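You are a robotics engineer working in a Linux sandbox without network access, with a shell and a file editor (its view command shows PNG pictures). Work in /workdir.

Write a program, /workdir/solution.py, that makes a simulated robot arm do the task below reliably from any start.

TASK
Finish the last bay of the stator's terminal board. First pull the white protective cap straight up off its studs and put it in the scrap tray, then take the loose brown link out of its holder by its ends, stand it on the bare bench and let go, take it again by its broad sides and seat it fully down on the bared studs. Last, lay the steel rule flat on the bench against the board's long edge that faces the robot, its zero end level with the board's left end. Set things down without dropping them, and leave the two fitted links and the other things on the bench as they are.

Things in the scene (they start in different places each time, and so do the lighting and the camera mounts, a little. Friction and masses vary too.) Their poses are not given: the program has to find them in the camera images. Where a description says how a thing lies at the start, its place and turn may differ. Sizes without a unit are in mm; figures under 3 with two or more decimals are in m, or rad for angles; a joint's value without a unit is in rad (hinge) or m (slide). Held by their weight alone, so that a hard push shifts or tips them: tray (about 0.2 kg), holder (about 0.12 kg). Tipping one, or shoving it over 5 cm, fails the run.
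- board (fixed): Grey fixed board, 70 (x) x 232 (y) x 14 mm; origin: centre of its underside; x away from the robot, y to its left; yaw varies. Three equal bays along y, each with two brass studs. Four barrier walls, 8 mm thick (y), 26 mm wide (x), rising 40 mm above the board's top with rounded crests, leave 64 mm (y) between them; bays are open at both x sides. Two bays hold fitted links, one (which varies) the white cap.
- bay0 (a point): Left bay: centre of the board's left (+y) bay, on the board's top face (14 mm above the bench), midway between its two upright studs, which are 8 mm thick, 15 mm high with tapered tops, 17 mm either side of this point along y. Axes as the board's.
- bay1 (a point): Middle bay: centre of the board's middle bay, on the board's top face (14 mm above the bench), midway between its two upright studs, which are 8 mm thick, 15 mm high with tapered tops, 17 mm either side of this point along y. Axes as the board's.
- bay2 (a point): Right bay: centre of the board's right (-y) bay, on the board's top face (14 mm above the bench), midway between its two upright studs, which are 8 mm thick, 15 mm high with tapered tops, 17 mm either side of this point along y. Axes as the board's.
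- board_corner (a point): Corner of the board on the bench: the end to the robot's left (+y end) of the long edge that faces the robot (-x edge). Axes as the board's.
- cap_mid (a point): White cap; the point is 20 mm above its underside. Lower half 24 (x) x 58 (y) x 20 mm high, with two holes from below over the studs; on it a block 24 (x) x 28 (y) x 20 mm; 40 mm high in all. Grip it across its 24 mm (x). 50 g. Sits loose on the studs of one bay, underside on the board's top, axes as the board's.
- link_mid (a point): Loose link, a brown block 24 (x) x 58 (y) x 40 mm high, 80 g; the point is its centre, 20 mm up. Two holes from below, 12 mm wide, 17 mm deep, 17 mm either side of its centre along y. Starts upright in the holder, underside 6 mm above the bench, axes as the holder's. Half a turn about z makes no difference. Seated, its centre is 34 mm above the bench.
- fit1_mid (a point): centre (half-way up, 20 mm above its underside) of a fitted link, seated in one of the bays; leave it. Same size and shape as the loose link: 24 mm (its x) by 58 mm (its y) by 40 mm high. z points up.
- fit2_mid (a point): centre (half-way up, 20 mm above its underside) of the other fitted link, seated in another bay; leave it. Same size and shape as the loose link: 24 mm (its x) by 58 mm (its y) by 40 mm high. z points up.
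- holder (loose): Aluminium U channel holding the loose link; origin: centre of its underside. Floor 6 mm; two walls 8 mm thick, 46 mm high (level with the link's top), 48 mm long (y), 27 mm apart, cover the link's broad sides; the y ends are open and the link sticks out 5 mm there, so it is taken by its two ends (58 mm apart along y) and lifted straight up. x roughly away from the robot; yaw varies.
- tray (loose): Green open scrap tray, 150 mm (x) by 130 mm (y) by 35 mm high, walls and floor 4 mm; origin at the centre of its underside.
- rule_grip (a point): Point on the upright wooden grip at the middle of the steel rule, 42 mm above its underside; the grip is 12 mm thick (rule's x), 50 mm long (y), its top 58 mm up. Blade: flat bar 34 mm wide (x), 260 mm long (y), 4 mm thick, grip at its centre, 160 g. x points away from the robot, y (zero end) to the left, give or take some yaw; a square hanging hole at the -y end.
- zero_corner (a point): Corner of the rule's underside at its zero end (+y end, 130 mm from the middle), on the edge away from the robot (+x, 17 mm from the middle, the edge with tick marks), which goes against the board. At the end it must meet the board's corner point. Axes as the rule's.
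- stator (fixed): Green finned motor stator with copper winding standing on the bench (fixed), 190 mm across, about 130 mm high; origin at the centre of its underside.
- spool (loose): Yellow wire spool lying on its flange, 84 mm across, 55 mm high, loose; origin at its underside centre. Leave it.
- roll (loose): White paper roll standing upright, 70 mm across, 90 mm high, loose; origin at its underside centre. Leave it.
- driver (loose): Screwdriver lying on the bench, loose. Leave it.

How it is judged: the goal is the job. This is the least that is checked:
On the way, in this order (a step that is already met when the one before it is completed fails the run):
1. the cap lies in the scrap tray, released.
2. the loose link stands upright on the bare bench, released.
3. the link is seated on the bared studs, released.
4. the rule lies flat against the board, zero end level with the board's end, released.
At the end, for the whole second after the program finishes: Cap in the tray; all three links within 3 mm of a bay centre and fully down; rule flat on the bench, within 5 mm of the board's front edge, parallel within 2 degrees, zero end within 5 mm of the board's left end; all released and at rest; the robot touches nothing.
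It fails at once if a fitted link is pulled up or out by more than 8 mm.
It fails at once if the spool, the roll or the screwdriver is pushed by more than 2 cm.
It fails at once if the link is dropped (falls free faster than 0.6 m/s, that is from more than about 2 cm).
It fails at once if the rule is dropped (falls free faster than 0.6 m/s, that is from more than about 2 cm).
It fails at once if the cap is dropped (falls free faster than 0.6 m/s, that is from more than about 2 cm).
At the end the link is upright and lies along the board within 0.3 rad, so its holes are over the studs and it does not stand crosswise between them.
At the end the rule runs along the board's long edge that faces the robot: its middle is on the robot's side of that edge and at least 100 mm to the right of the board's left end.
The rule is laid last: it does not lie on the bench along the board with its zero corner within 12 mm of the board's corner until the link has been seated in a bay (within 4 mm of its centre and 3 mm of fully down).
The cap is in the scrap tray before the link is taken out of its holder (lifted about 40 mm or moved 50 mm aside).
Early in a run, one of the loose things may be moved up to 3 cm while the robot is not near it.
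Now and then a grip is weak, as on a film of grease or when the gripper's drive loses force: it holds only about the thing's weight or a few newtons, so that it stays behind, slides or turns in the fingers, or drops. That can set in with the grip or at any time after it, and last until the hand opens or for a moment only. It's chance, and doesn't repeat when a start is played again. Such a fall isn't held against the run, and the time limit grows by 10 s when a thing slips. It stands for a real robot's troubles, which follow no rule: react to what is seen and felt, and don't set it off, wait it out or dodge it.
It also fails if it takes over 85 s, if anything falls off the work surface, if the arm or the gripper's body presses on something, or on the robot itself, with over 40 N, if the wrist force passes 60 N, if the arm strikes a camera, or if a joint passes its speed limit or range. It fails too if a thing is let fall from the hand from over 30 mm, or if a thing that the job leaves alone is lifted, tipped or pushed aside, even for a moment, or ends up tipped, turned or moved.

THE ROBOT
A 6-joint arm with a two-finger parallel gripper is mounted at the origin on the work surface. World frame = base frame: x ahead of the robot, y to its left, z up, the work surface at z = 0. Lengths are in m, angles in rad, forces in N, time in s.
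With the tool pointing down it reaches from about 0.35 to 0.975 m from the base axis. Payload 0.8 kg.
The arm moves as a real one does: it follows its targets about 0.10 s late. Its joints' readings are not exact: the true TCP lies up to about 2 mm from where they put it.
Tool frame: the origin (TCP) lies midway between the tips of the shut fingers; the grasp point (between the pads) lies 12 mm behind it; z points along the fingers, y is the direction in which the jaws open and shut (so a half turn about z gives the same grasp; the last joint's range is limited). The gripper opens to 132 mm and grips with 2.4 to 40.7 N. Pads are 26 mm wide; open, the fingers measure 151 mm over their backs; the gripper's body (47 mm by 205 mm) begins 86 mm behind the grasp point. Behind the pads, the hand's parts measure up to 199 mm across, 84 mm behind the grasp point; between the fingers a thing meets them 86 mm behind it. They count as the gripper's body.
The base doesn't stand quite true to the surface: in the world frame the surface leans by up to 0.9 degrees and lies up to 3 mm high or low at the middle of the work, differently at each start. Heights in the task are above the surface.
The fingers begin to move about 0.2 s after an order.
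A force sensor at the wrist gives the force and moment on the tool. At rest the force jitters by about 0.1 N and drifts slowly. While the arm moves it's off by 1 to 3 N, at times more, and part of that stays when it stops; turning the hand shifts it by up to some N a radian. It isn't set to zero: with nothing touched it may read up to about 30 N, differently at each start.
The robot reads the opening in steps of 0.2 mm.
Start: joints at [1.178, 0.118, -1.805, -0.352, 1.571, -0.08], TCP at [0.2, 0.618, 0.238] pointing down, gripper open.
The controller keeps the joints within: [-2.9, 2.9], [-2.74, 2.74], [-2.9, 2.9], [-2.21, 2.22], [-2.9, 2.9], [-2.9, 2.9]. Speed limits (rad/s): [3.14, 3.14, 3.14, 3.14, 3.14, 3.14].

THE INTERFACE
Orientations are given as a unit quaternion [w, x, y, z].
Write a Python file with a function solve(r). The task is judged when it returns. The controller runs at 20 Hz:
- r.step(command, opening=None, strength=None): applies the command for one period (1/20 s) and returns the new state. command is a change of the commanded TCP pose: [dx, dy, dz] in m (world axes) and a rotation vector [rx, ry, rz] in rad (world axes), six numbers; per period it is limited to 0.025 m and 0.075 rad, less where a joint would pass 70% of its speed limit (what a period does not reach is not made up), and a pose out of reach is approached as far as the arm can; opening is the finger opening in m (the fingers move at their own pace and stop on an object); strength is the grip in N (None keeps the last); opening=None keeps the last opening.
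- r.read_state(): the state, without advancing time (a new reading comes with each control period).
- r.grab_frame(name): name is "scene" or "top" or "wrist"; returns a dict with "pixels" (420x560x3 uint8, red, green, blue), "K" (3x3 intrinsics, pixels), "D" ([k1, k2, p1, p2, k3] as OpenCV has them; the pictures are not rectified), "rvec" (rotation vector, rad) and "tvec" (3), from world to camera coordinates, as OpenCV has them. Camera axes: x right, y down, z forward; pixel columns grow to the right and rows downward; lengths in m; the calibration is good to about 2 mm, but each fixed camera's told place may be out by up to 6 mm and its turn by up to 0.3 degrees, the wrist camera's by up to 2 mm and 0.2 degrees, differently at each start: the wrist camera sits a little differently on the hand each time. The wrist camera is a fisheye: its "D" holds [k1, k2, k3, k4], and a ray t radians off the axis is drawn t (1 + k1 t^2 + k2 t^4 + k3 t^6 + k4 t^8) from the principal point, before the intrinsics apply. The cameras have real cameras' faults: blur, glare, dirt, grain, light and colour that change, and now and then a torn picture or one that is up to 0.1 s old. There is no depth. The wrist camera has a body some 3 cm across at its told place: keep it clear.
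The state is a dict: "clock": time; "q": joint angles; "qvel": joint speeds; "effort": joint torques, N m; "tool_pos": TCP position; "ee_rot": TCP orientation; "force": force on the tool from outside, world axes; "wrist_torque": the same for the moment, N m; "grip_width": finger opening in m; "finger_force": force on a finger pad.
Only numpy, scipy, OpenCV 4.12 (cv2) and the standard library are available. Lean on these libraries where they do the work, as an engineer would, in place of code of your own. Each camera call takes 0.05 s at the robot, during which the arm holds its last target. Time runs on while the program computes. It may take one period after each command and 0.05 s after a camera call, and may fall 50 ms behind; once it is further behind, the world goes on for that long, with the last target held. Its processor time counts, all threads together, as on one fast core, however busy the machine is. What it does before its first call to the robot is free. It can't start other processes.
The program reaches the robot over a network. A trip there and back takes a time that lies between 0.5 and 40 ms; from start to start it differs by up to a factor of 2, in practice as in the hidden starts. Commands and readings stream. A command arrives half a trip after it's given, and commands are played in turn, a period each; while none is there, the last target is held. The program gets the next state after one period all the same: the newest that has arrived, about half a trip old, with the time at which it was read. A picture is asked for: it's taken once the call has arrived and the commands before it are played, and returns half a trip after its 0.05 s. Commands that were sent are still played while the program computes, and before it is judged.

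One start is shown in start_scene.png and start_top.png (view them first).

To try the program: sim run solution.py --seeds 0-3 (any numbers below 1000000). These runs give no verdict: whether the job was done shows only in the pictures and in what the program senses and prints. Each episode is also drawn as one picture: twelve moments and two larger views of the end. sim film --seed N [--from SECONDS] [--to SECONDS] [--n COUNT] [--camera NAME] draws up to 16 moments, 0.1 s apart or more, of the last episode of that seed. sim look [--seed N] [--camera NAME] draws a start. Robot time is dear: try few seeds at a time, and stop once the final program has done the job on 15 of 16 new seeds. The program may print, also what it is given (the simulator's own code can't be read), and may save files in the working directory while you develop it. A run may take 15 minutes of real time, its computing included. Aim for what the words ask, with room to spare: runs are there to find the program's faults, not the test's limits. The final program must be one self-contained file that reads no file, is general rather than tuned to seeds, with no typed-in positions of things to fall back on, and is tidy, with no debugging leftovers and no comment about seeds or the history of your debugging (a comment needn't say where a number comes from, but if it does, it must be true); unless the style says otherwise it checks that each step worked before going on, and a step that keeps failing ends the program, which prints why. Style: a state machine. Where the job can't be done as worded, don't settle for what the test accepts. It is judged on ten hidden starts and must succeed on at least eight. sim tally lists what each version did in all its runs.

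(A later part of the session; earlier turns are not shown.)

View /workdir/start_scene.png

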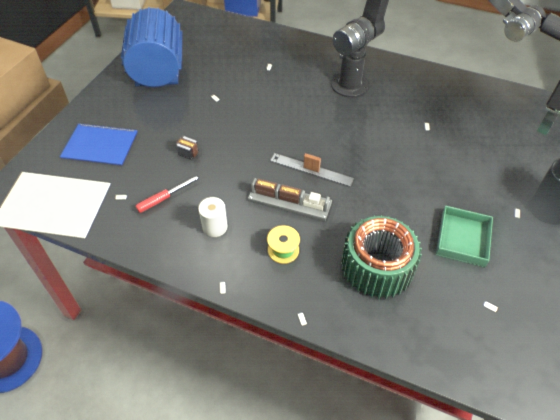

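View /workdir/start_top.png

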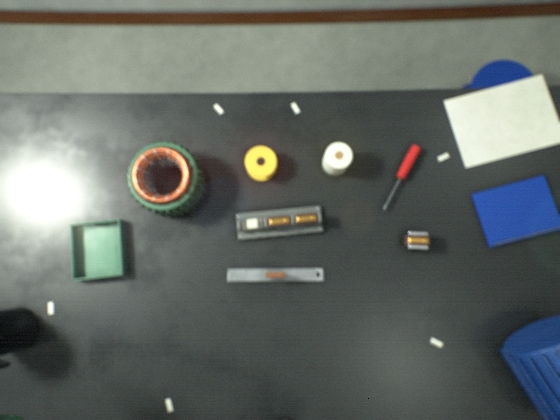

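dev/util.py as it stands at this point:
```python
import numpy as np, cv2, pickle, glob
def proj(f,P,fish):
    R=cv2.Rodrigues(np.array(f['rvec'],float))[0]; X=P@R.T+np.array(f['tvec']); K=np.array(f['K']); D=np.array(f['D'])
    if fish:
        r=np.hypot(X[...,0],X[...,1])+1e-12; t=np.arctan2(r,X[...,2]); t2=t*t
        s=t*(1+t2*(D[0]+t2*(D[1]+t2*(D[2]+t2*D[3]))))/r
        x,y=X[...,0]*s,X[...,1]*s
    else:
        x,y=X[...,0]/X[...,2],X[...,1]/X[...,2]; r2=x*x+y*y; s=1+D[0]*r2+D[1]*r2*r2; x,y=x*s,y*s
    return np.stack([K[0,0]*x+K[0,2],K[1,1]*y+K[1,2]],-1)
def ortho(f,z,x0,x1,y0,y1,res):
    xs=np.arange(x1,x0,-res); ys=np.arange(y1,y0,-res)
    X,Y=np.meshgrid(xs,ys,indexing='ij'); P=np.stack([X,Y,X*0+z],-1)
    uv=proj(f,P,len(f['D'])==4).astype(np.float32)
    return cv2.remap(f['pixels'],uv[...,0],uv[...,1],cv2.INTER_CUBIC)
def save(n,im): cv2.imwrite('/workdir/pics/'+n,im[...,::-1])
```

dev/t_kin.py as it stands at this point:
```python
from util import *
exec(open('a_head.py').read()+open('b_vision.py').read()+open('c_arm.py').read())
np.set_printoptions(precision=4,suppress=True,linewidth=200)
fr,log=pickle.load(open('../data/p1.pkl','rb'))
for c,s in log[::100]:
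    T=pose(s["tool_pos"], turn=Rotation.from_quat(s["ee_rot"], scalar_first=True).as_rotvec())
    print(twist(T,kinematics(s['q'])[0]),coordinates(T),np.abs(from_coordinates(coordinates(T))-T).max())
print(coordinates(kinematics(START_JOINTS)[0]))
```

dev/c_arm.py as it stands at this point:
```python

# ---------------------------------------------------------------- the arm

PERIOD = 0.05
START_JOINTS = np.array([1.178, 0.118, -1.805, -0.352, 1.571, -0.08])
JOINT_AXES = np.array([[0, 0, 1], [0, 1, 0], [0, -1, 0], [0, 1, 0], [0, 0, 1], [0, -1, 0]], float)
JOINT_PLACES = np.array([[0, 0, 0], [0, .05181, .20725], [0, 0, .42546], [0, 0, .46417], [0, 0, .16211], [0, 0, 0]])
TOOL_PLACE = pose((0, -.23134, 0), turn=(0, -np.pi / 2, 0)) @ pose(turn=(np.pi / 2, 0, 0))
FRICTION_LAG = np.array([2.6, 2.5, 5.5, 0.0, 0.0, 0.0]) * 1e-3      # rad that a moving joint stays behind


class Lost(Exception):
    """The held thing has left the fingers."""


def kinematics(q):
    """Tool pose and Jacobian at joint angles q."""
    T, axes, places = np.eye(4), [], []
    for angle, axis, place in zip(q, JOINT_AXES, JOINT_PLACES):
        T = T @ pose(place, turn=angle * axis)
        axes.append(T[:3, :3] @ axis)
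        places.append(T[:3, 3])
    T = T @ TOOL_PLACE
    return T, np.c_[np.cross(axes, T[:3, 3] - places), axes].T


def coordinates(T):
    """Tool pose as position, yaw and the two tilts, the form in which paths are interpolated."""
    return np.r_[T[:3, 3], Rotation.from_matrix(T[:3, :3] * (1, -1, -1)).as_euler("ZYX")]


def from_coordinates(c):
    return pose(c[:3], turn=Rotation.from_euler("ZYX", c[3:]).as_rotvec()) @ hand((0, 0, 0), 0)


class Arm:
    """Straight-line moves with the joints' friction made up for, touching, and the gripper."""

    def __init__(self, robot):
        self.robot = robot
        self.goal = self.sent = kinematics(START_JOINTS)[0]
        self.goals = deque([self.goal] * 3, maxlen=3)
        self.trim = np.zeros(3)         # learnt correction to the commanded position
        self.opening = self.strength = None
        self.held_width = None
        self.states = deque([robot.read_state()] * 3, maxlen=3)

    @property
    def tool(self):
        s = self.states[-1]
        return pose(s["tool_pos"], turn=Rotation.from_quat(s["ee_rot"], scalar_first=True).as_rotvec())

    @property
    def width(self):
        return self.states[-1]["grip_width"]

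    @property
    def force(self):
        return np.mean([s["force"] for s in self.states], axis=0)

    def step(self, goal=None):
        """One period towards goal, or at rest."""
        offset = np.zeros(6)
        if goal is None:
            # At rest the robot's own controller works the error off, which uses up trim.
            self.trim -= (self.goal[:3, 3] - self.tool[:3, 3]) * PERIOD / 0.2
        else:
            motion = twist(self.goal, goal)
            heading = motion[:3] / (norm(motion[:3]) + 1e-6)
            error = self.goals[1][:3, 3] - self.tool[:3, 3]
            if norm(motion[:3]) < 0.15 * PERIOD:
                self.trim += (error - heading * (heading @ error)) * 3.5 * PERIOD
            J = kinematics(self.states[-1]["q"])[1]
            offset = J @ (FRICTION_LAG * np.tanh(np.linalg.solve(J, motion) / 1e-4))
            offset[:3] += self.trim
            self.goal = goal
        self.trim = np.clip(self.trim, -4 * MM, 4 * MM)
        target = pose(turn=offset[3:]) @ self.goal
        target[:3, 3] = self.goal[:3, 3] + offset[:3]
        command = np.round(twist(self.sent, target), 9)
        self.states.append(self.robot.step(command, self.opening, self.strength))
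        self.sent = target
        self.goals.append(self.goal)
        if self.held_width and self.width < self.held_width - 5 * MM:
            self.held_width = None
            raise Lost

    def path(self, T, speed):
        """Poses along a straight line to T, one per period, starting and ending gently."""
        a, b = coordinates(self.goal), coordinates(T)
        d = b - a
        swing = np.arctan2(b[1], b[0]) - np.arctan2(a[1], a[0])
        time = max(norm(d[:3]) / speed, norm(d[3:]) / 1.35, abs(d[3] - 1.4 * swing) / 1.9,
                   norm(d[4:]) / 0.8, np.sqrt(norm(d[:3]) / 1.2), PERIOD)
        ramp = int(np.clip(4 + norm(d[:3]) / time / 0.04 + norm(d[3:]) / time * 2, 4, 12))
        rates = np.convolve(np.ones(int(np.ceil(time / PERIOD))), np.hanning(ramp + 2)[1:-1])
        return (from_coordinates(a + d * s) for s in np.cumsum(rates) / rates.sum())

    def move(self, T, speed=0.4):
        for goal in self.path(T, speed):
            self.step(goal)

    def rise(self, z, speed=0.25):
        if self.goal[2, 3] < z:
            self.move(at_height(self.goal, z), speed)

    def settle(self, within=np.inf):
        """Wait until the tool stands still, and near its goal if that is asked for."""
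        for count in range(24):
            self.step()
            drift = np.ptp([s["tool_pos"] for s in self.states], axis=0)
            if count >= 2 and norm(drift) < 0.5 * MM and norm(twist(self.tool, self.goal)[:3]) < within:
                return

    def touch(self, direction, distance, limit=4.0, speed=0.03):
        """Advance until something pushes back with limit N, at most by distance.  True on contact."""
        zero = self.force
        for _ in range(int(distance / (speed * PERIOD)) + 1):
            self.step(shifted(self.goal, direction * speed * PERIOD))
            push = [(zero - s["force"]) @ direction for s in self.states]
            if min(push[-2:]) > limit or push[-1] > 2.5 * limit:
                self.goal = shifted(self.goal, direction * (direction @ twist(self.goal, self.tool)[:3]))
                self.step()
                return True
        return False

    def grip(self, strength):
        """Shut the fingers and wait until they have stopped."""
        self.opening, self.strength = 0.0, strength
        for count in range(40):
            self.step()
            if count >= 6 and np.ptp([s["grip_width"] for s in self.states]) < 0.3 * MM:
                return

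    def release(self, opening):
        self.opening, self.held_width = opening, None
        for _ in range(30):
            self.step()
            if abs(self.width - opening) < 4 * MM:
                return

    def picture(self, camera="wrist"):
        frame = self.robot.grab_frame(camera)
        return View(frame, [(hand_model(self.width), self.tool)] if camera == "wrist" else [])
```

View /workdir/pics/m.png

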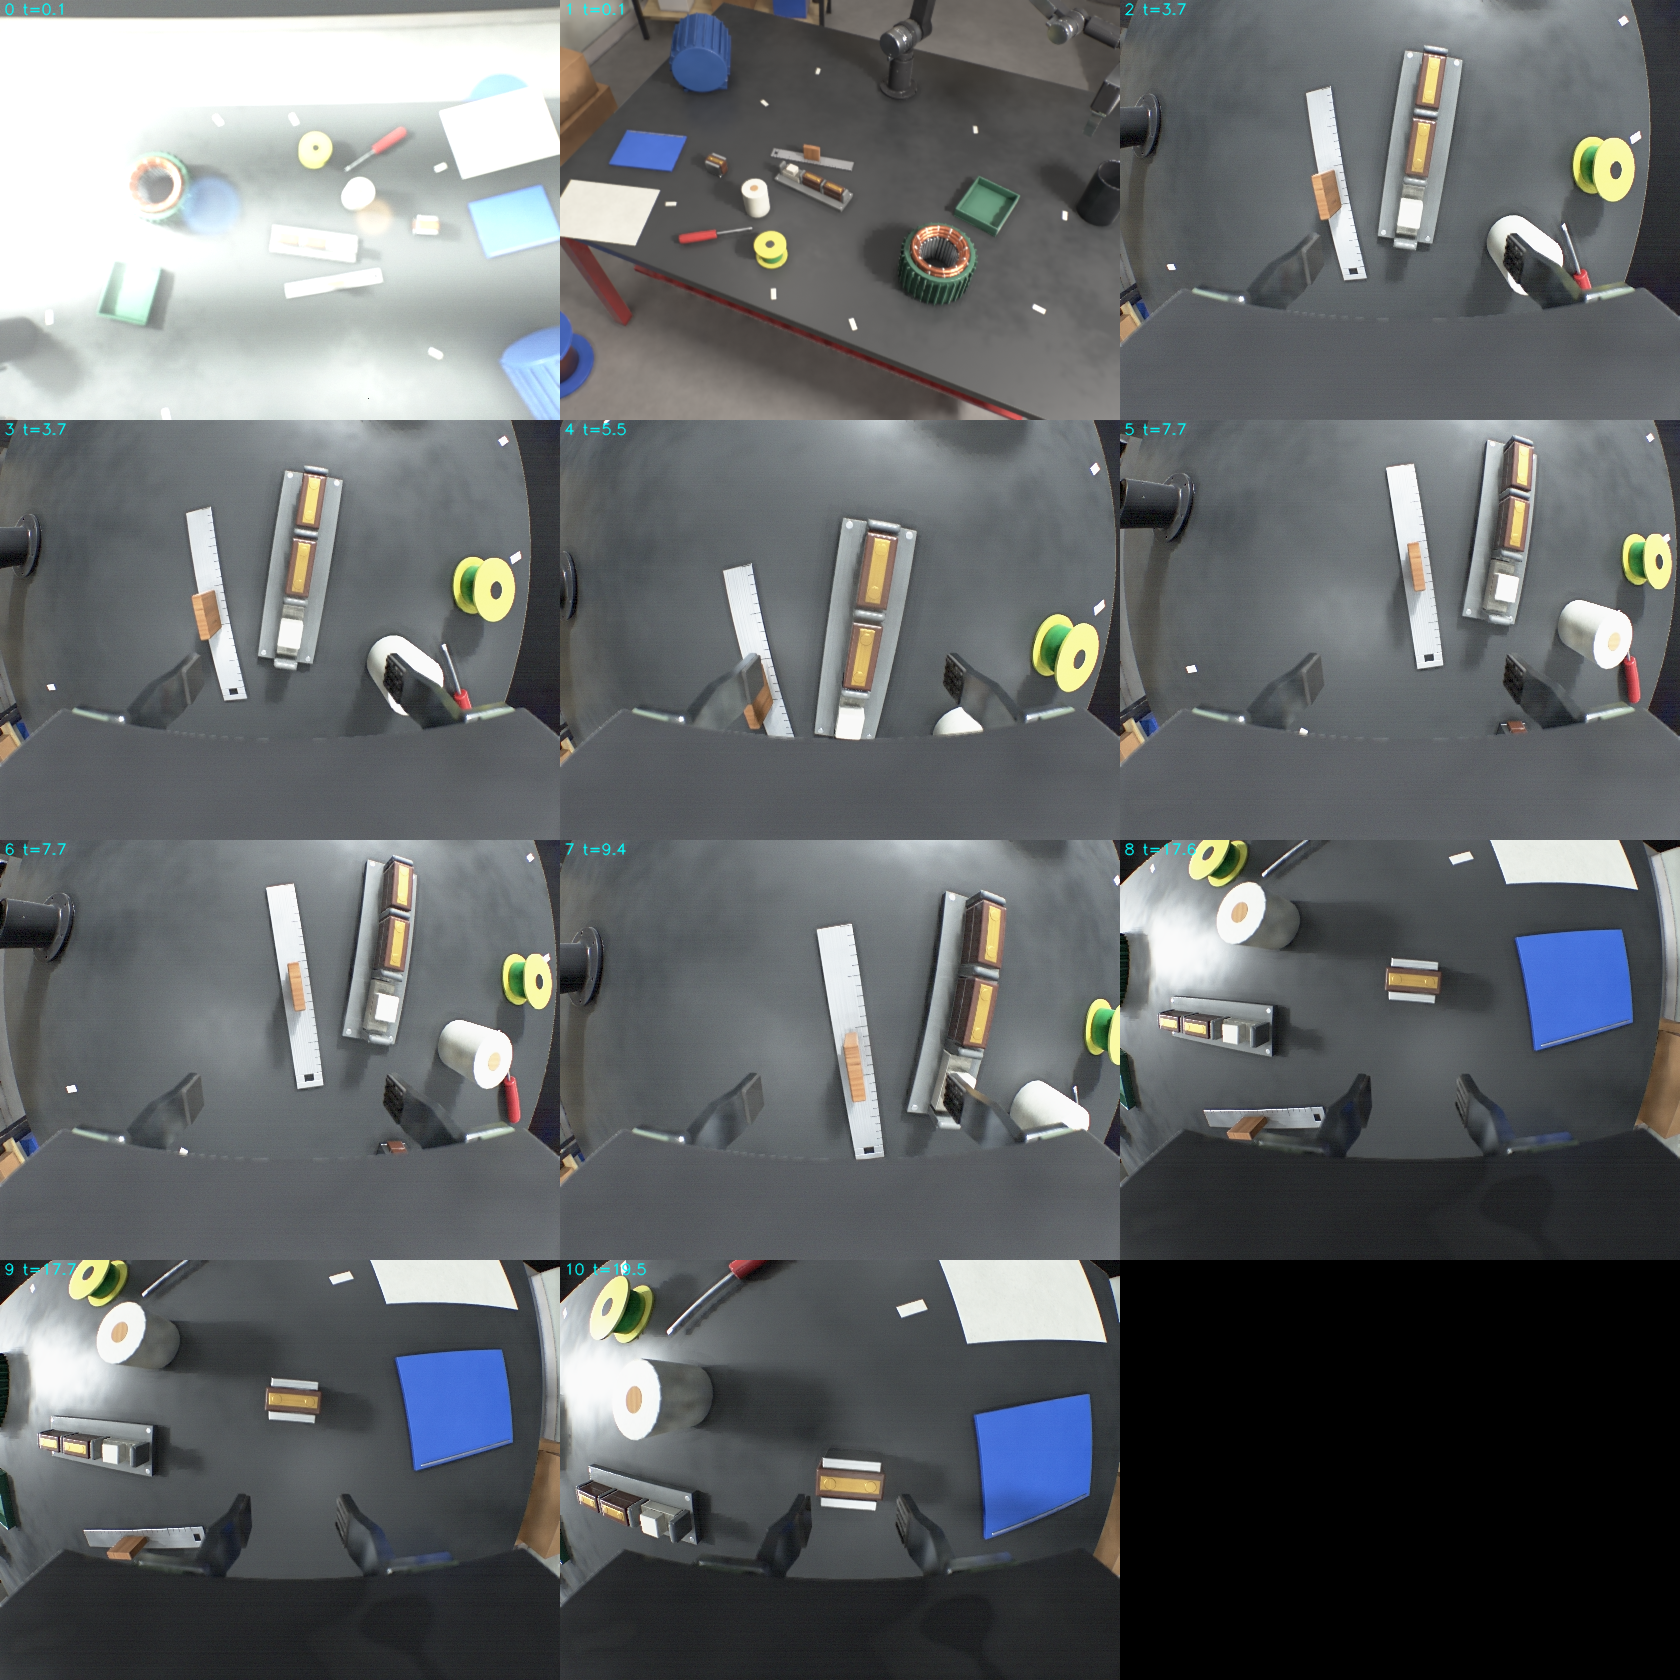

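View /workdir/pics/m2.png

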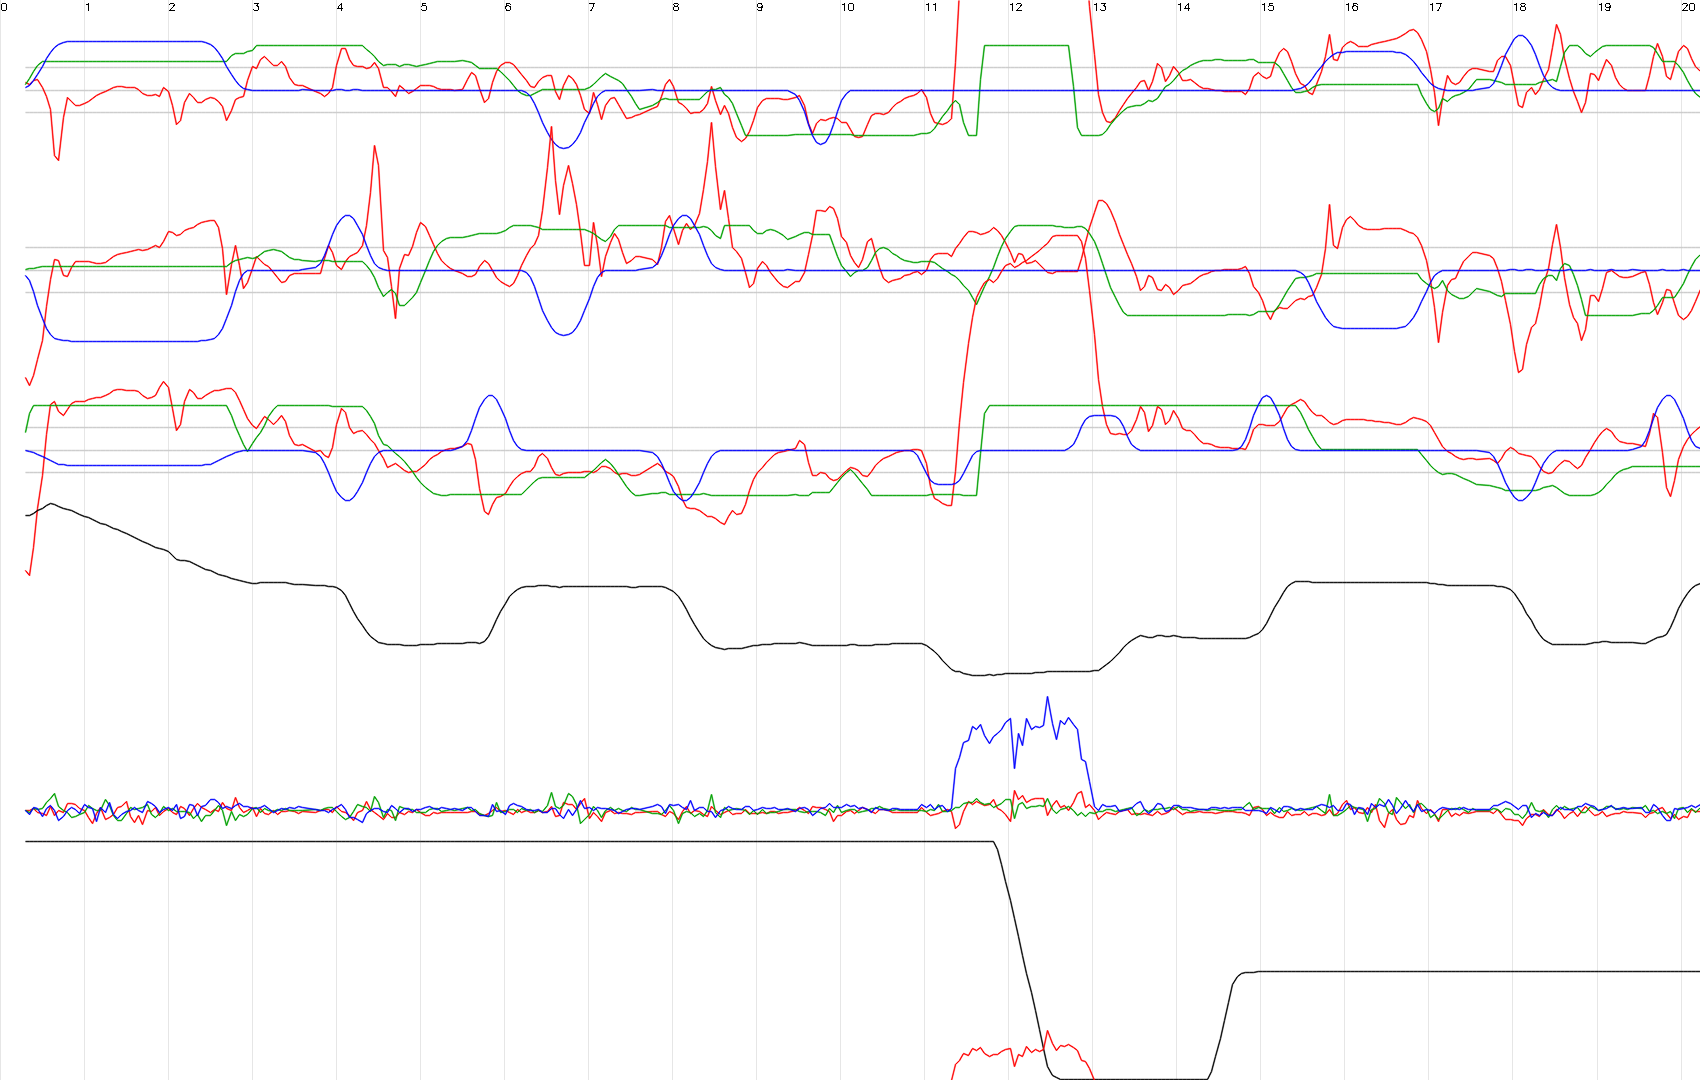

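```bash
cd /workdir/dev; cat > jt.py <<'E'
from util import *
import sys
exec(open('a_head.py').read()+open('b_vision.py').read()+open('c_arm.py').read())
L=pickle.load(open(f'../data/run_{sys.argv[1]}.pkl','rb')); S=L['steps']
def ik(T,q):
    for i in range(4):
        A,J=kinematics(q); q=q+np.linalg.solve(J,twist(A,T))
    return q
t=np.array([s[2]['clock'] for s in S]); Q=np.array([s[2]['q'] for s in S]); E=np.array([s[2]['effort'] for s in S])
G=np.array([ik(s[0],q) for s,q in zip(S,Q)]); C=np.array([ik(s[1],q) for s,q in zip(S,Q)])
t0,t1=float(sys.argv[2]),float(sys.argv[3])
Gd=np.stack([np.interp(t-.085,t,G[:,j]) for j in range(6)],1)
W,H=1700,280; im=np.full((H*5,W,3),255,np.uint8)
def pl(j,y,sc,col): cv2.polylines(im,[np.c_[(t-t0)/(t1-t0)*W,H*(j+.5)-y/sc*H/2].astype(np.int32)],False,col,1,cv2.LINE_AA)
for x in np.arange(np.ceil(t0),t1): X=int((x-t0)/(t1-t0)*W); cv2.line(im,(X,0),(X,H*6),(230,230,230)); cv2.putText(im,'%d'%x,(X,10),0,.35,(0,0,0))
a2=Q[:,1];a3=a2-Q[:,2];a4=a3+Q[:,3]
A=np.c_[np.sin(a2),np.sin(a3),np.cos(a4),np.sin(a4)]
V=np.gradient(Q,t,axis=0)
for j in range(5):
    m=(np.abs(V[:,j])>.03)&(t>1)&(np.abs(np.array([s[2]['force'][2]-S[0][2]['force'][2] for s in S]))<3)
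    X=np.c_[A if j in(1,2,3) else 0*A,np.sign(V[:,j])]; p=np.linalg.lstsq(X[m],E[m,j],rcond=None)[0]; print(j,p,np.std(X[m]@p-E[m,j]))
    for l in (-.005,0,.005): pl(j,0*t+l,.015,(200,200,200))
    pl(j,Q[:,j]-Gd[:,j],.015,(255,0,0)); pl(j,C[:,j]-G[:,j],.015,(0,160,0)); pl(j,np.tanh(np.gradient(G[:,j],t)*8),1.2,(0,0,255)); pl(j,E[:,j]-X[:,:4]@p[:4],3*abs(p[4])+1e-3,(0,0,0))
save('m2.png',im)
E
python3 jt.py 222805600 0 11.2
```

View /workdir/pics/m2.png

```text
0 [0.         0.         0.         0.         1.43376167] 0.6913391823669607
1 [-19.99148548  -8.18389344 106.31424975  -3.46476987   4.66509038] 1.0393134537387334
2 [ -0.07212719   8.28155069 -65.31216957   3.37059059   3.68142266] 0.48140260830650783
3 [-0.06910081 -0.03353689 15.58401455 -1.89791562  0.67096566] 0.10425113708750175
4 [0.         0.         0.         0.         0.04109919] 0.08439099478302493
```

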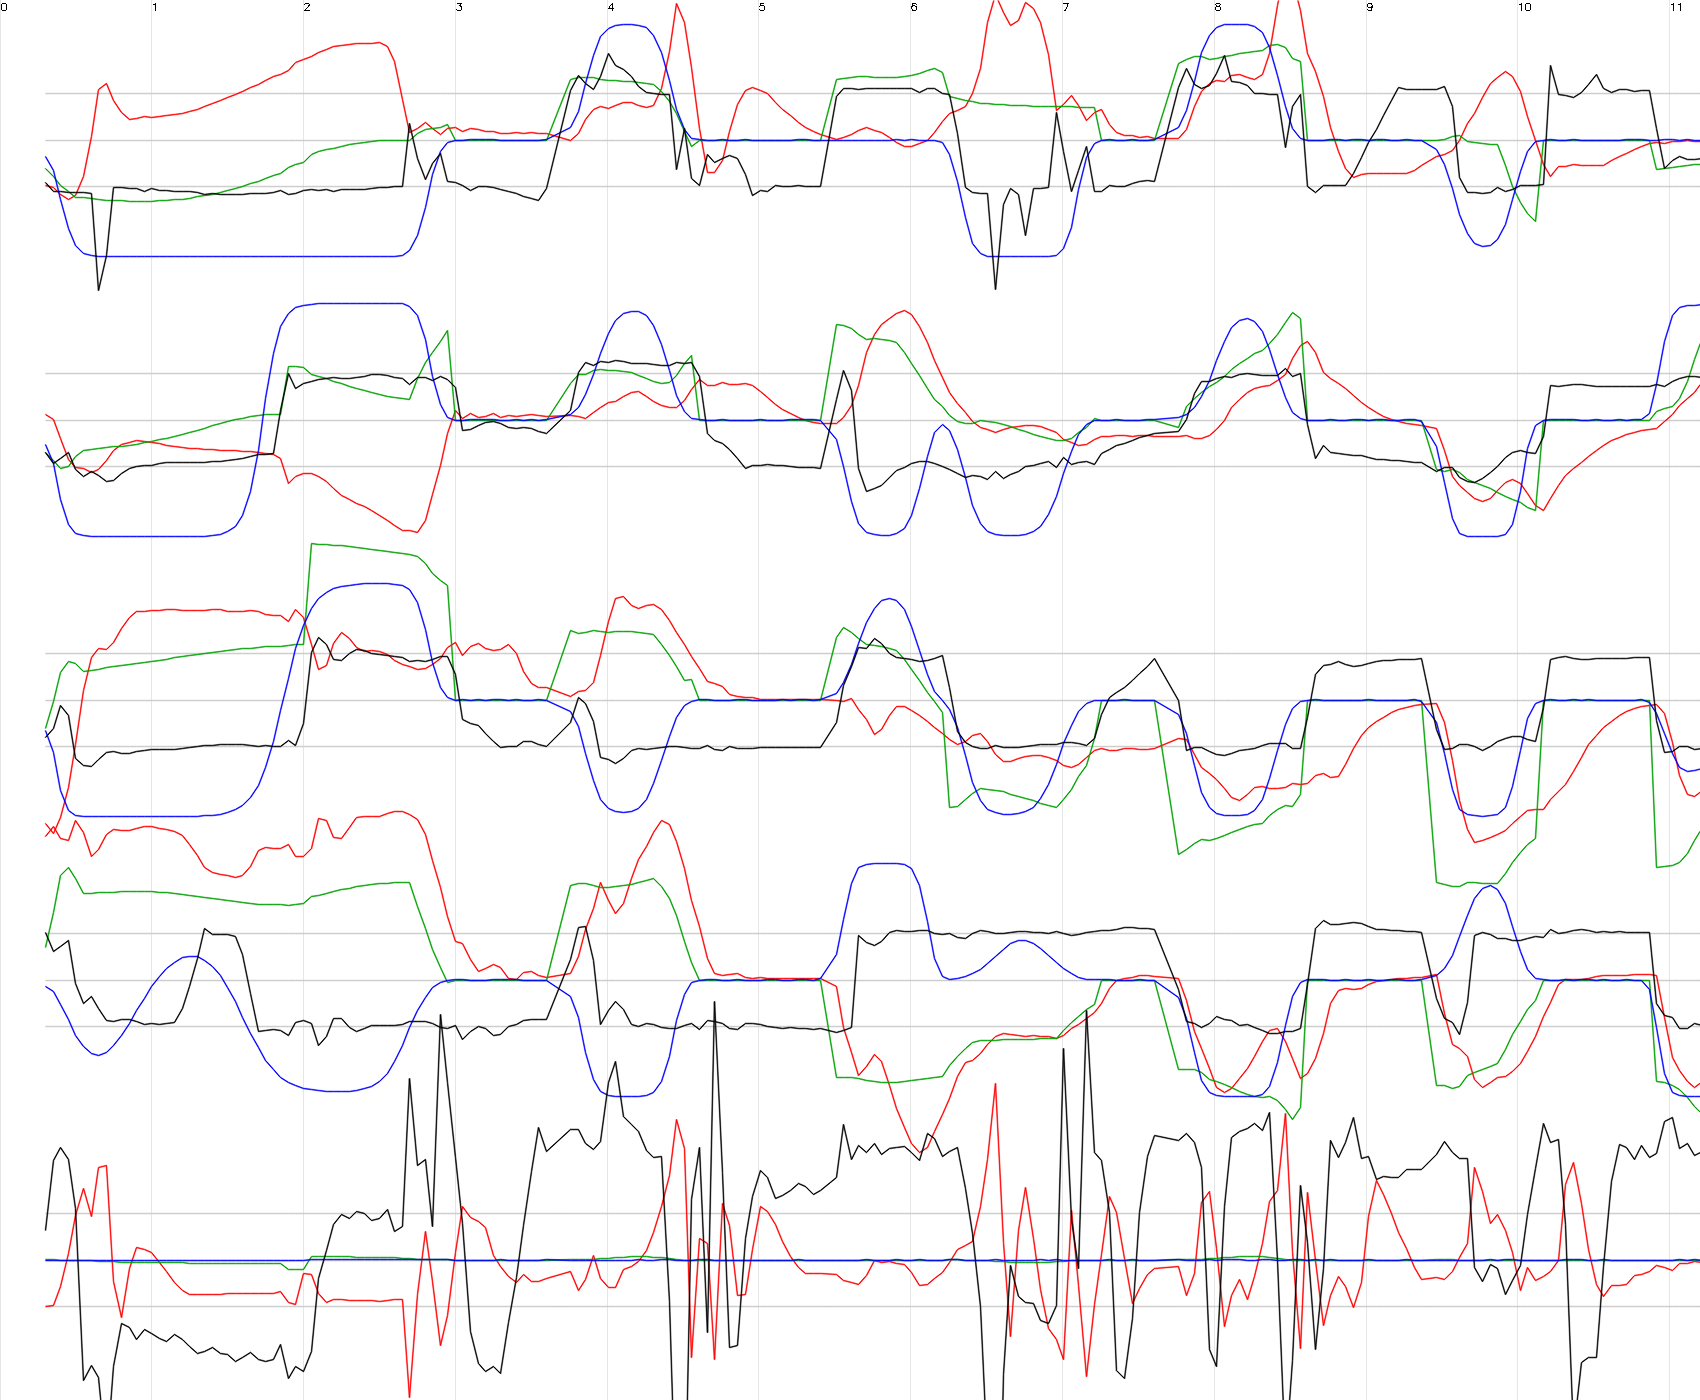

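```bash
cd /workdir/dev; cat > grav.py <<'E'
from util import *
np.set_printoptions(precision=2,suppress=True)
fr,log=pickle.load(open('../data/p1.pkl','rb')); sets=[[s for c,s in log]]
for p in glob.glob('../data/run_*.pkl'): sets.append([s[2] for s in pickle.load(open(p,'rb'))['steps']])
allX=[];allY=[]
for S in sets:
    t=np.array([s['clock'] for s in S]);Q=np.array([s['q'] for s in S]);E=np.array([s['effort'] for s in S]);V=np.array([s['qvel'] for s in S]);F=np.array([s['force'] for s in S])
    a2=Q[:,1];a3=a2-Q[:,2];a4=a3+Q[:,3]; ok=(t>1)&(np.abs(F-F[0]).max(1)<3); z=0*t
    X2=np.c_[-np.sin(a2),-np.sin(a3),-np.sin(a4),np.sign(V[:,1]),z,z,V[:,1],z];X3=np.c_[z,np.sin(a3),np.sin(a4),z,np.sign(V[:,2]),z,z,V[:,2]];X4=np.c_[z,z,-np.sin(a4),z,z,np.sign(V[:,3]),z,z]
    X=np.vstack([x[ok&(np.abs(V[:,j])>.025)] for x,j in((X2,1),(X3,2),(X4,3))]);Y=np.concatenate([E[ok&(np.abs(V[:,j])>.025),j] for j in(1,2,3)])
    p=np.linalg.lstsq(X,Y,rcond=None)[0]; print(p,np.std(X@p-Y)); allX.append(X);allY.append(Y)
print(np.linalg.lstsq(np.vstack(allX),np.concatenate(allY),rcond=None)[0])
E
python3 grav.py
```

```text
[20.75  9.99  1.94  4.45  3.74  0.71  0.26  0.02] 0.4193427770284438
[19.58  9.92  1.95  4.59  3.36  0.67 -0.14  0.95] 0.8184692432299912
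[19.86  9.9   1.95  4.48  3.52  0.68  0.15  0.51]
```

```bash
cd /workdir/dev; python3 - <<'E'
s=open('c_arm.py').read()
s=s.replace('''FRICTION_LAG = np.array([2.6, 2.5, 5.5, 0.0, 0.0, 0.0]) * 1e-3      # rad that a moving joint stays behind
''','''# Shoulder and elbow, as fitted to the joint torques the robot reports.
FRICTION, STIFFNESS = np.array([4.5, 3.6]), np.array([1500.0, 600.0])      # N m, N m / rad
''')
s=s.replace('''def coordinates(T):''','''def weight_torques(q):
    """Torques with which shoulder and elbow carry the arm."""
    upper, fore, wrist = np.sin(np.cumsum(q[1:4] * (1, -1, 1))) * (20.2, 9.9, 1.95)
    return np.array([-upper - fore - wrist, fore + wrist])


def coordinates(T):''')
s=s.replace('''        self.trim = np.zeros(3)         # learnt correction to the commanded position
''','''        self.resting = True
        self.bias = np.zeros(2)         # shoulder and elbow offsets at which friction carries no load
        self.trim = np.zeros(3)         # correction that keeps the tool on its line
''')
i=s.index('        offset = np.zeros(6)\n'); j=s.index('        target = pose(turn')
s=s[:i]+'''        offset = np.zeros(6)
        if goal is not None:
            state = self.robot.read_state()
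            q = np.asarray(state["q"])
            now, J = kinematics(q)
            if self.resting:
                load = np.clip(state["effort"][1:3] - weight_torques(q), -FRICTION, FRICTION)
                self.bias = np.linalg.solve(J, twist(now, self.goal))[1:3] - load / STIFFNESS
                self.trim = np.zeros(3)
            motion = twist(self.goal, goal)
            if norm(motion[:3]) < 0.12 * PERIOD:
                heading = motion[:3] / (norm(motion[:3]) + 1e-6)
                error = self.goals[1][:3, 3] - now[:3, 3]
                self.trim += (error - heading * (heading @ error)) * 3.0 * PERIOD
                self.trim = np.clip(self.trim, -3 * MM, 3 * MM)
            sliding = np.tanh(np.linalg.solve(J, motion)[1:3] / 1e-4)
            offset = J[:, 1:3] @ (self.bias + sliding * FRICTION / STIFFNESS) + np.r_[self.trim, 0, 0, 0]
            self.goal = goal
        self.resting = goal is None
'''+s[j:]
s=s.replace('''        """One period towards goal, or at rest."""''','''        """One period towards goal, or at rest (when the robot works its errors off by itself)."""''')
open('c_arm.py','w').write(s)
E
cat > d_job.py <<'E'

# ---------------------------------------------------------------- the job

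WORK_CENTRE, WORK_HALF = np.array([0.62, 0.0, 0.0]), (0.30, 0.60)      # searched part of the arm's reach
HIGH = 0.155            # fingertip height that clears everything on the bench
CARRY = 0.066           # height of a carried thing's underside: over all but the stator and the roll
CAMERA_OFFSET = 0.072   # of the wrist camera along the tool's x
STRENGTH = 28.0
QUARTER = np.pi / 2
RESTING = np.array([4 * MM, 4 * MM, 6 * MM, 0.008, 0.008, 0.05])       # slack of a thing on the bench
KNOWN = np.array([2 * MM, 2 * MM, 1 * MM, 0.003, 0.003, 0.005])        # slack of one measured before
MATCHED, FITTED = 0.5, 0.3      # least scores that count as having seen a thing
TRIES = 5

Grasp = namedtuple("Grasp", "model top width turn depth spare")
Grasp.__doc__ = """A way to take a thing: its height, its width between the jaws, the tool's yaw
relative to it, how far below its top the fingertips go, and the play left on either side."""


class Job:
    """The state machine: every method listed in STATES does one step and returns the next."""

    def __init__(self, robot):
        self.arm = Arm(robot)
        self.held = None        # (grasp, pose in the tool frame) of the thing in the fingers

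    def run(self):
        state, visits = self.survey, Counter()
        while state:
            visits[state.__name__] += 1
            if visits[state.__name__] > TRIES:
                raise Failure(f"step '{state.__name__}' did not work in {TRIES} tries")
            self.say(state.__name__)
            try:
                state = state()
            except Lost:
                self.say("it slipped out of the fingers")
                self.lost_at = self.arm.tool @ self.held[1]
                self.arm.release(self.held[0].width + 2 * self.held[0].spare)
                self.held = None
                state = self.after_loss

    def say(self, text):
        print(f"{self.arm.states[-1]['clock']:5.1f} s  {text}")

    # ------------------------------------------------------------ states

    def survey(self):
        """Rough places of everything, from the two fixed cameras."""
        self.arm.opening = 44 * MM
        self.arm.step()
        views = self.overview = [self.arm.picture("top"), self.arm.picture("scene")]
        taken = []

        def find(models, turn, turns, cell):
            yaws = np.linspace(-turn, turn, turns)
            best = (-2.0,)
            for view in views:
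                found = [view.match(m, WORK_CENTRE, WORK_HALF, yaws, cell, taken) for m in models]
                index = int(np.argmax([f.score for f in found]))
                both = [v.match_near(models[index], found[index].pose, 0.025, 1.5 * turn / turns, 0.6 * cell)
                        for v in views]
                score = np.mean([m.score for m in both])
                if score > best[0]:
                    best = score, index, max(both, key=lambda m: m.score).pose
                if score > 0.65:
                    break
            taken.append((models[best[1]], best[2], 12 * MM))
            return best[1:]

        _, self.stator = find([STATOR], 0, 1, 8 * MM)
        _, self.tray = find([TRAY], 0.6, 5, 8 * MM)
        _, self.rule = find([RULE], 0.42, 8, 5 * MM)
        self.bay, self.board = find([board_model(b, cap_boxes) for b in range(3)], 0.45, 7, 5 * MM)
        _, self.link = find([LINK_IN_HOLDER], 1.2, 9, 4 * MM)
        self.holder = self.link
        return self.measure_board

    def measure_board(self):
        """The board's exact pose, and which bay holds the cap."""
        self.side = -1 if self.bay == 0 else 1      # keeps the camera over the board at every bay
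        view = self.look_at(self.board @ pose((0, BAY_Y[self.bay] / 2, 0)), self.across(self.board))
        found = [view.match_near(board_model(b, cap_boxes), self.board, 0.03, 0.12, 2 * MM) for b in range(3)]
        bay = int(np.argmax([f.score for f in found]))
        exact = fit([view], board_model(bay, cap_boxes), found[bay].pose, RESTING)
        exact = fit([view], board_model(bay, cap_boxes), exact.pose, RESTING)
        if found[bay].score < MATCHED or exact.score < FITTED:
            return self.survey
        self.board = exact.pose
        if bay != self.bay:
            self.bay = bay
            return self.measure_board
        self.cap, self.first_view = self.seat(), view
        self.cap_grasp = Grasp(CAP, 40 * MM, 24 * MM, self.side * QUARTER, self.depth_at_bay(), 10 * MM)
        return self.take_cap

    def take_cap(self):
        self.after_loss = self.find_cap
        view, self.first_view = self.first_view, None
        return self.scrap_cap if self.take(self.cap_grasp, self.cap, view) else self.find_cap

    def scrap_cap(self):
        arm, (grasp, in_tool) = self.arm, self.held
        height = arm.goal[2, 3]
        yaw = self.yaw_clear_of_stator(self.tray)
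        self.carry_to(hand((*self.tray[:2, 3], height), yaw))
        arm.settle()
        tray = arm.picture().match_near(TRAY, self.on_bench(self.tray), 0.05, 0.3, 4 * MM)
        self.say(f"tray {tray.score:.2f} {twist(self.tray, tray.pose)[:3] / MM}")
        if tray.score < MATCHED:
            raise Failure("the tray is not where the fixed cameras showed it")
        self.tray = tray.pose
        self.cap = pose(self.tray[:3, 3] + 4 * MM * UP, self.yaw_clear_of_stator(self.tray) - grasp.turn)
        self.check_hold()
        self.put_down(self.cap, doubt=10 * MM)
        return self.check_cap

    def check_cap(self):
        self.arm.rise(0.11)
        self.arm.settle()
        cap = self.arm.picture().match_near(self.cap_grasp.model, self.cap, 0.02, 0.2, 2 * MM)
        self.say(f"cap in tray {cap.score:.2f}")
        self.lost_at = self.cap
        return self.take_link if cap.score > MATCHED else self.find_cap

    def find_cap(self):
        raise Failure("cap lost")

    def take_link(self):
        self.after_loss = self.find_link
        grasp = Grasp(LINK_IN_HOLDER, 40 * MM, 58 * MM, 0.0, 22 * MM, 10 * MM)
        self.spot = self.free_spot()
        return self.stand_link if self.take(grasp, self.on_bench(self.link, 6 * MM)) else self.find_link

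    def stand_link(self):
        self.held = self.held[0]._replace(model=LINK), self.held[1]
        self.carry_to(at_height(self.hand_for(self.spot), self.arm.goal[2, 3]))
        self.arm.settle()
        self.check_hold()
        self.link = self.put_down(self.spot)
        return self.retake_link

    def retake_link(self):
        grasp = Grasp(LINK, 40 * MM, 24 * MM, self.side * QUARTER, self.depth_at_bay(), 10 * MM)
        return self.seat_link if self.take(grasp, self.link) else self.find_link

    def seat_link(self):
        arm = self.arm
        self.carry_to(self.hand_for(at_height(self.seat(), self.board[2, 3] + CARRY)))
        arm.settle()
        view, firm = self.check_hold()
        if not firm:
            return self.stand_link
        self.remeasure_board(view, board_model(self.bay))
        seated = self.hand_for(self.seat())
        arm.move(at_height(seated, arm.goal[2, 3] - 5 * MM), 0.05)
        arm.settle(1 * MM)
        arm.move(shifted(seated, 22 * MM * UP), 0.06)
        arm.touch(-UP, 27 * MM, limit=7.0)
        short = arm.tool[2, 3] - seated[2, 3]
        self.say(f"seated {twist(seated, arm.tool)[:3] / MM}")
        if short > 4 * MM:
            arm.rise(seated[2, 3] + CARRY - 14 * MM, 0.08)
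            return self.seat_link
        self.let_go()
        return self.check_link

    def check_link(self):
        self.arm.rise(self.board[2, 3] + 0.085)
        self.arm.settle()
        view = self.arm.picture()
        link = fit([view], LINK, self.seat(), RESTING)
        self.say(f"link {link.score:.2f} {(inv(self.seat()) @ link.pose)[:3, 3] / MM}")
        return self.take_rule

    def find_link(self):
        raise Failure("link lost")

    def take_rule(self):
        self.after_loss = self.find_rule
        grasp = Grasp(RULE, 58 * MM, 12 * MM, self.side * QUARTER, 24 * MM, 10 * MM)
        return self.lay_rule if self.take(grasp, self.on_bench(self.rule)) else self.find_rule

    def lay_rule(self):
        arm = self.arm
        self.carry_to(at_height(self.hand_for(self.rule_goal(12 * MM)), arm.goal[2, 3]))
        arm.settle()
        view, _ = self.check_hold()
        self.remeasure_board(view, board_model(self.bay, link_boxes))
        self.lower(self.rule_goal(5 * MM))
        arm.move(shifted(arm.goal, 1 * MM * UP))
        arm.settle()
        arm.touch(self.board[:3, 0], 9 * MM, limit=3.0, speed=0.015)
        arm.settle()
        arm.touch(-UP, 4 * MM, limit=2.0, speed=0.015)
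        self.rule = self.let_go()
        return self.check_rule

    def check_rule(self):
        view = self.look_at(self.rule_goal(0), self.across(self.board))
        self.remeasure_board(view, board_model(self.bay, link_boxes))
        view.covers.append((board_model(self.bay, link_boxes), self.board))
        rule = fit([view], RULE, view.match_near(RULE, self.on_bench(self.rule), 0.02, 0.06, 2 * MM).pose, RESTING)
        off = inv(self.rule_goal(0)) @ rule.pose
        self.say(f"rule {rule.score:.2f} {off[:3, 3] / MM} {np.degrees(yaw_of(off)):.2f}")
        return None

    def find_rule(self):
        raise Failure("rule lost")

    # ------------------------------------------------------------ places

    def across(self, T):
        """Tool yaw at which the jaws shut along the x axis of T."""
        return yaw_of(T) + self.side * QUARTER

    def on_bench(self, T, above=0.0):
        """T set at the bench's height there, as the board's height and lean give it."""
        normal, origin = self.board[:3, 2], self.board[:3, 3]
        z = origin[2] - (T[:2, 3] - origin[:2]) @ normal[:2]
        return pose((*T[:2, 3], z + above), yaw_of(T))

    def seat(self):
        return self.board @ pose((0, BAY_Y[self.bay], 14 * MM))

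    def rule_goal(self, gap):
        return self.board @ pose((-(35 + 17) * MM - gap, (116 - 130) * MM, 0))

    def body_clears_stator(self, tool):
        return clearance(hand_model(0), tool, self.stator[:2, 3]) > (95 + 15) * MM

    def depth_at_bay(self):
        """How deep the fingers may reach at the bay: less if the gripper's body is over the stator."""
        return (21 if self.body_clears_stator(hand(self.seat()[:3, 3], self.across(self.board))) else 14) * MM

    def yaw_clear_of_stator(self, T):
        now = yaw_of(self.arm.goal)
        for yaw in sorted(np.linspace(-1.5, 1.5, 13), key=lambda y: abs(y - now)):
            if self.body_clears_stator(hand(T[:3, 3], yaw)):
                return yaw
        raise Failure("no room for the gripper beside the stator")

    def free_spot(self):
        """A place on the bare bench, with room for the fingers, on the way from holder to bay."""
        cell = 6 * MM
        masks, (grid, _) = zip(*(clutter(v, WORK_CENTRE[:2], WORK_HALF, cell) for v in self.overview))
        room = cv2.distanceTransform(np.uint8(~np.any(masks, axis=0)), cv2.DIST_L2, 5) * cell
        for model, T, margin in ((STATOR, self.stator, 0.05), (TRAY, self.tray, 0), (RULE, self.rule, 0),
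                                 (board_model(0), self.board, 0), (LINK_IN_HOLDER, self.holder, 0)):
            room = np.minimum(room, clearance(model, T, grid) - margin)
        cost = norm(grid - self.holder[:2, 3], axis=2) + norm(grid - self.seat()[:2, 3], axis=2)
        cost += 20 * np.maximum(0.09 - room, 0) + 5 * np.maximum(grid[..., 0] - self.board[0, 3], 0)
        cost[(norm(grid, axis=2) < 0.45) | (grid[..., 0] < 0.36)] = np.inf
        best = np.unravel_index(np.argmin(cost), cost.shape)
        self.say(f"spot {grid[best]} {room[best]:.3f}")
        if room[best] < 0.06:
            raise Failure("no bare bench to stand the link on")
        return self.on_bench(pose((*grid[best], 0), yaw_of(self.board)))

    # ------------------------------------------------------------ looking

    def look_at(self, T, yaw):
        """Bring the wrist camera straight above T, with an empty hand, and take a picture."""
        arm = self.arm
        over = hand((*T[:2, 3], HIGH), yaw) @ pose((-CAMERA_OFFSET, 0, 0))
        arm.rise(HIGH - 0.01 if norm(twist(arm.goal, over)[:2]) > 0.1 else 0.075)
        arm.move(over)
        arm.settle()
        return arm.picture()

    def remeasure_board(self, view, model):
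        board = fit([view], model, self.board, KNOWN)
        self.say(f"board {board.score:.2f} {(inv(self.board) @ board.pose)[:3, 3] / MM} {np.degrees(yaw_of(inv(self.board) @ board.pose)):.2f}")
        if board.score > FITTED:
            self.board = board.pose

    def check_hold(self):
        """Look at the held thing.  Returns the picture and whether it still sits as it was gripped."""
        (grasp, in_tool), view = self.held, self.arm.picture()
        tool, model = self.arm.tool, self.held[0].model
        expected = tool @ in_tool
        loose = self.slack_in_hand(grasp, jaws=0.5 * MM, along=3 * MM, up=3 * MM, pitch=0.08)
        now = fit([view], model, expected, loose)
        shift = view.project(apply(now.pose, model.points)) - view.project(apply(expected, model.points))
        self.say(f"hold {now.score:.2f} px {np.mean(norm(shift, axis=1)):.2f} {twist(np.eye(4), inv(expected) @ now.pose) / MM}")
        view.covers.append((model, expected))
        return view, True

    # ------------------------------------------------------------ handling

    @staticmethod
    def slack_in_hand(grasp, jaws, along, up, pitch):
        if abs(np.sin(grasp.turn)) > 0.5:
            return np.array([jaws, along, up, pitch, 0.002, 0.01])
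        return np.array([along, jaws, up, 0.002, pitch, 0.01])

    def hand_for(self, T):
        """Tool pose that holds the held thing upright at T."""
        return pose(T[:3, 3], yaw_of(T)) @ inv(self.held[1])

    def take(self, grasp, T, view=None):
        """Measure the thing near T from two places, grip it and lift it straight up.  True if held."""
        arm, model = self.arm, grasp.model
        self.lost_at = T
        arm.opening = grasp.width + 2 * grasp.spare

        def fingers_at(T, depth):
            return hand(T[:3, 3] + (grasp.top - depth) * UP, yaw_of(T) + grasp.turn)

        if view is None:
            view = self.look_at(T, yaw_of(T) + grasp.turn)
            found = view.match_near(model, T, 0.05, 0.3, 2 * MM)
            self.say(f"match {found.score:.2f} {twist(T, found.pose)[:3] / MM}")
            if found.score < MATCHED:
                return False
            T = fit([view], model, found.pose, RESTING * (1, 1, 0.2, 1, 1, 1)).pose
        arm.move(fingers_at(T, -25 * MM), 0.2)
        arm.settle()
        found = fit([view, arm.picture()], model, T, RESTING)
        self.say(f"fit {found.score:.2f} {twist(T, found.pose)[:3] / MM} at {found.pose[:3, 3] / MM}")
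        if found.score < FITTED:
            return False
        T = self.lost_at = found.pose
        arm.move(fingers_at(T, grasp.depth), 0.09)
        arm.settle()
        arm.grip(STRENGTH)
        self.say(f"grip {arm.width / MM:.1f} {arm.states[-1]['finger_force']:.1f} {twist(arm.goal, arm.tool)[:3] / MM}")
        if abs(arm.width - grasp.width) > 4 * MM:
            arm.release(grasp.width + 2 * grasp.spare)
            return False

        # The jaws have squared and centred the thing; it has not moved along them or up.
        tool, view = arm.tool, arm.picture()
        in_tool = inv(hand((0, 0, 0), grasp.turn))
        in_tool[:3, 3] = (apply(inv(tool), T[:3, 3] + model.level * UP) + model.level * UP) * (1, 0, 1)
        found = fit([view], model, tool @ in_tool, self.slack_in_hand(grasp, 3 * MM, 0.3 * MM, 0.3 * MM, 0.002))
        self.say(f"in hand {found.score:.2f} {in_tool[:3, 3] / MM} {(inv(tool) @ found.pose)[:3, 3] / MM}")
        self.held = grasp, inv(tool) @ found.pose if found.score > FITTED else in_tool
        arm.held_width = arm.width
        arm.rise(self.hand_for(self.on_bench(T, CARRY))[2, 3], 0.09)
        return True

    def carry_to(self, tool):
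        """Carry the held thing to the tool pose, round the robot's side of the stator if it is in the way."""
        start, end, stator = self.arm.goal[:2, 3], tool[:2, 3], self.stator[:2, 3]
        line = start + np.linspace(0, 1, 40)[:, None] * (end - start)
        gaps = norm(line - stator, axis=1)
        if gaps.min() < min(0.15, gaps[0], gaps[-1]) - 5 * MM:
            corner = stator * (1 - 0.21 / norm(stator))
            self.arm.move(hand((*corner, tool[2, 3]), (yaw_of(self.arm.goal) + yaw_of(tool)) / 2), 0.3)
        self.arm.move(tool, 0.3)

    def lower(self, T, doubt=5 * MM):
        """Lower the held thing onto the surface at T, whose height is known to within doubt."""
        arm, down = self.arm, self.hand_for(T)
        if norm(twist(arm.goal, down)[:2]) > 10 * MM:
            arm.move(at_height(down, arm.goal[2, 3]), 0.15)
        arm.move(shifted(down, (doubt + 3 * MM) * UP), 0.12)
        arm.settle()
        return arm.touch(-UP, 2 * doubt + 6 * MM)

    def let_go(self):
        """Open the fingers and return where the thing was left."""
        (grasp, in_tool), self.held = self.held, None
        T = self.arm.tool @ in_tool
        self.arm.release(grasp.width + 2 * grasp.spare)
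        self.arm.rise(T[2, 3] + grasp.top + 30 * MM, 0.15)
        return pose(T[:3, 3], yaw_of(T))

    def put_down(self, T, doubt=5 * MM):
        self.lower(T, doubt)
        return self.let_go()


def solve(r):
    try:
        Job(r).run()
        print("Done.")
    except Failure as why:
        print(f"Stopped: {why}.")
E
cat > mk.sh <<'E'
cd /workdir/dev; cat a_head.py b_vision.py c_arm.py d_job.py > ../solution.py; cat ../solution.py z_rec.py > run.py
E
sh mk.sh; cd ..; sim run dev/run.py --seeds 1
```

```text
seed 1: ran (60.39 s, 0.54 s of it while the program computed)
  peaks (forces smoothed over 0.04 s; joint_speed as a share of its limit): {'wrist_N': 30.72, 'joint_speed': 0.53}
  printed:
      0.0 s  survey
      0.1 s  measure_board
      4.1 s  take_cap
      5.9 s  fit 0.59 [-0.07  1.03 -2.5 ] at [515.37 206.56  10.96]
      7.5 s  grip 23.8 28.0 [-0.52  0.31 -1.16]
      7.5 s  in hand 0.60 [ 0.38 -0.   24.84] [ 0.53 -0.8  24.89]
      8.4 s  scrap_cap
      9.9 s  tray 0.77 [-12.  -20.    0.4]
      9.9 s  hold 0.48 px 6.05 [-0.01  3.94  2.2  17.8   0.18 -0.  ]
        touch True moved 14.9 of 26.0 peak 7.8 z 26.1
     13.8 s  check_cap
     15.1 s  cap in tray 0.84
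     15.1 s  take_link
     15.1 s  spot [ 0.37 -0.33] 0.090
     18.7 s  match 0.90 [  2. -10.   0.]
     20.2 s  fit 0.46 [-0.1   0.4   1.93] at [ 530.32 -361.95    5.51]
     22.3 s  grip 57.9 28.0 [0.33 0.22 0.42]
     22.3 s  in hand 0.33 [-0.33  0.   18.42] [-0.41 -0.91 18.41]
     23.2 s  stand_link
     25.0 s  hold 0.49 px 1.89 [   5.26    0.14   -0.88   -0.04 -177.3     0.1 ]
        touch True moved 4.5 of 16.0 peak 10.2 z 20.2
     27.8 s  retake_link
     30.4 s  match 0.91 [0. 2. 0.]
     32.3 s  fit 0.46 [-0.33  0.12  0.27] at [ 376.51 -329.22    1.86]
     34.1 s  grip 23.8 28.0 [0.21 0.19 0.33]
     34.1 s  in hand 0.28 [ 0.17  0.   26.33] [ 0.09 -0.34 26.27]
     35.2 s  seat_link
     38.2 s  hold 0.28 px 0.69 [  0.21  -0.3    0.2  -16.94  -0.32   2.43]
     38.2 s  board 0.68 [-0.05  0.01  0.2 ] 0.01
        touch True moved 18.2 of 27.0 peak 28.1 z 39.7
     41.2 s  seated [ 1.34  0.31 -0.31]
     42.1 s  check_link
     43.3 s  link 0.56 [ 1.93  1.42 -2.34]
     43.3 s  take_rule
     45.9 s  match 0.88 [ 4. -8.  0.]
     47.9 s  fit 0.84 [-0.01  0.2   0.52] at [ 446.27 -136.37    0.37]
     49.8 s  grip 11.8 28.0 [0.03 0.04 0.32]
     49.8 s  in hand 0.72 [ 0.01  0.   34.32] [ 0.04 -1.11 34.28]
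     50.9 s  lay_rule
     52.9 s  hold 0.78 px 0.40 [ 0.17 -0.07 -0.47 -4.37  0.04  0.46]
     52.9 s  board 0.52 [ 0.43 -0.36 -0.03] 0.08
        touch True moved 6.0 of 16.0 peak 8.3 z 34.2
        touch True moved 6.2 of 9.0 peak 10.9 z 34.0
        touch True moved 0.1 of 4.0 peak 10.3 z 33.9
     57.9 s  check_rule
     59.0 s  board 0.48 [-0.17  0.08  0.17] -0.01
     59.0 s  rule 0.86 [0.13 0.37 0.2 ] -0.03
    Done.
    END 59.0 data/run_223015350.pkl
seed 1 drawn, picture: /workdir/pics/film_5_1.png
1 run
```

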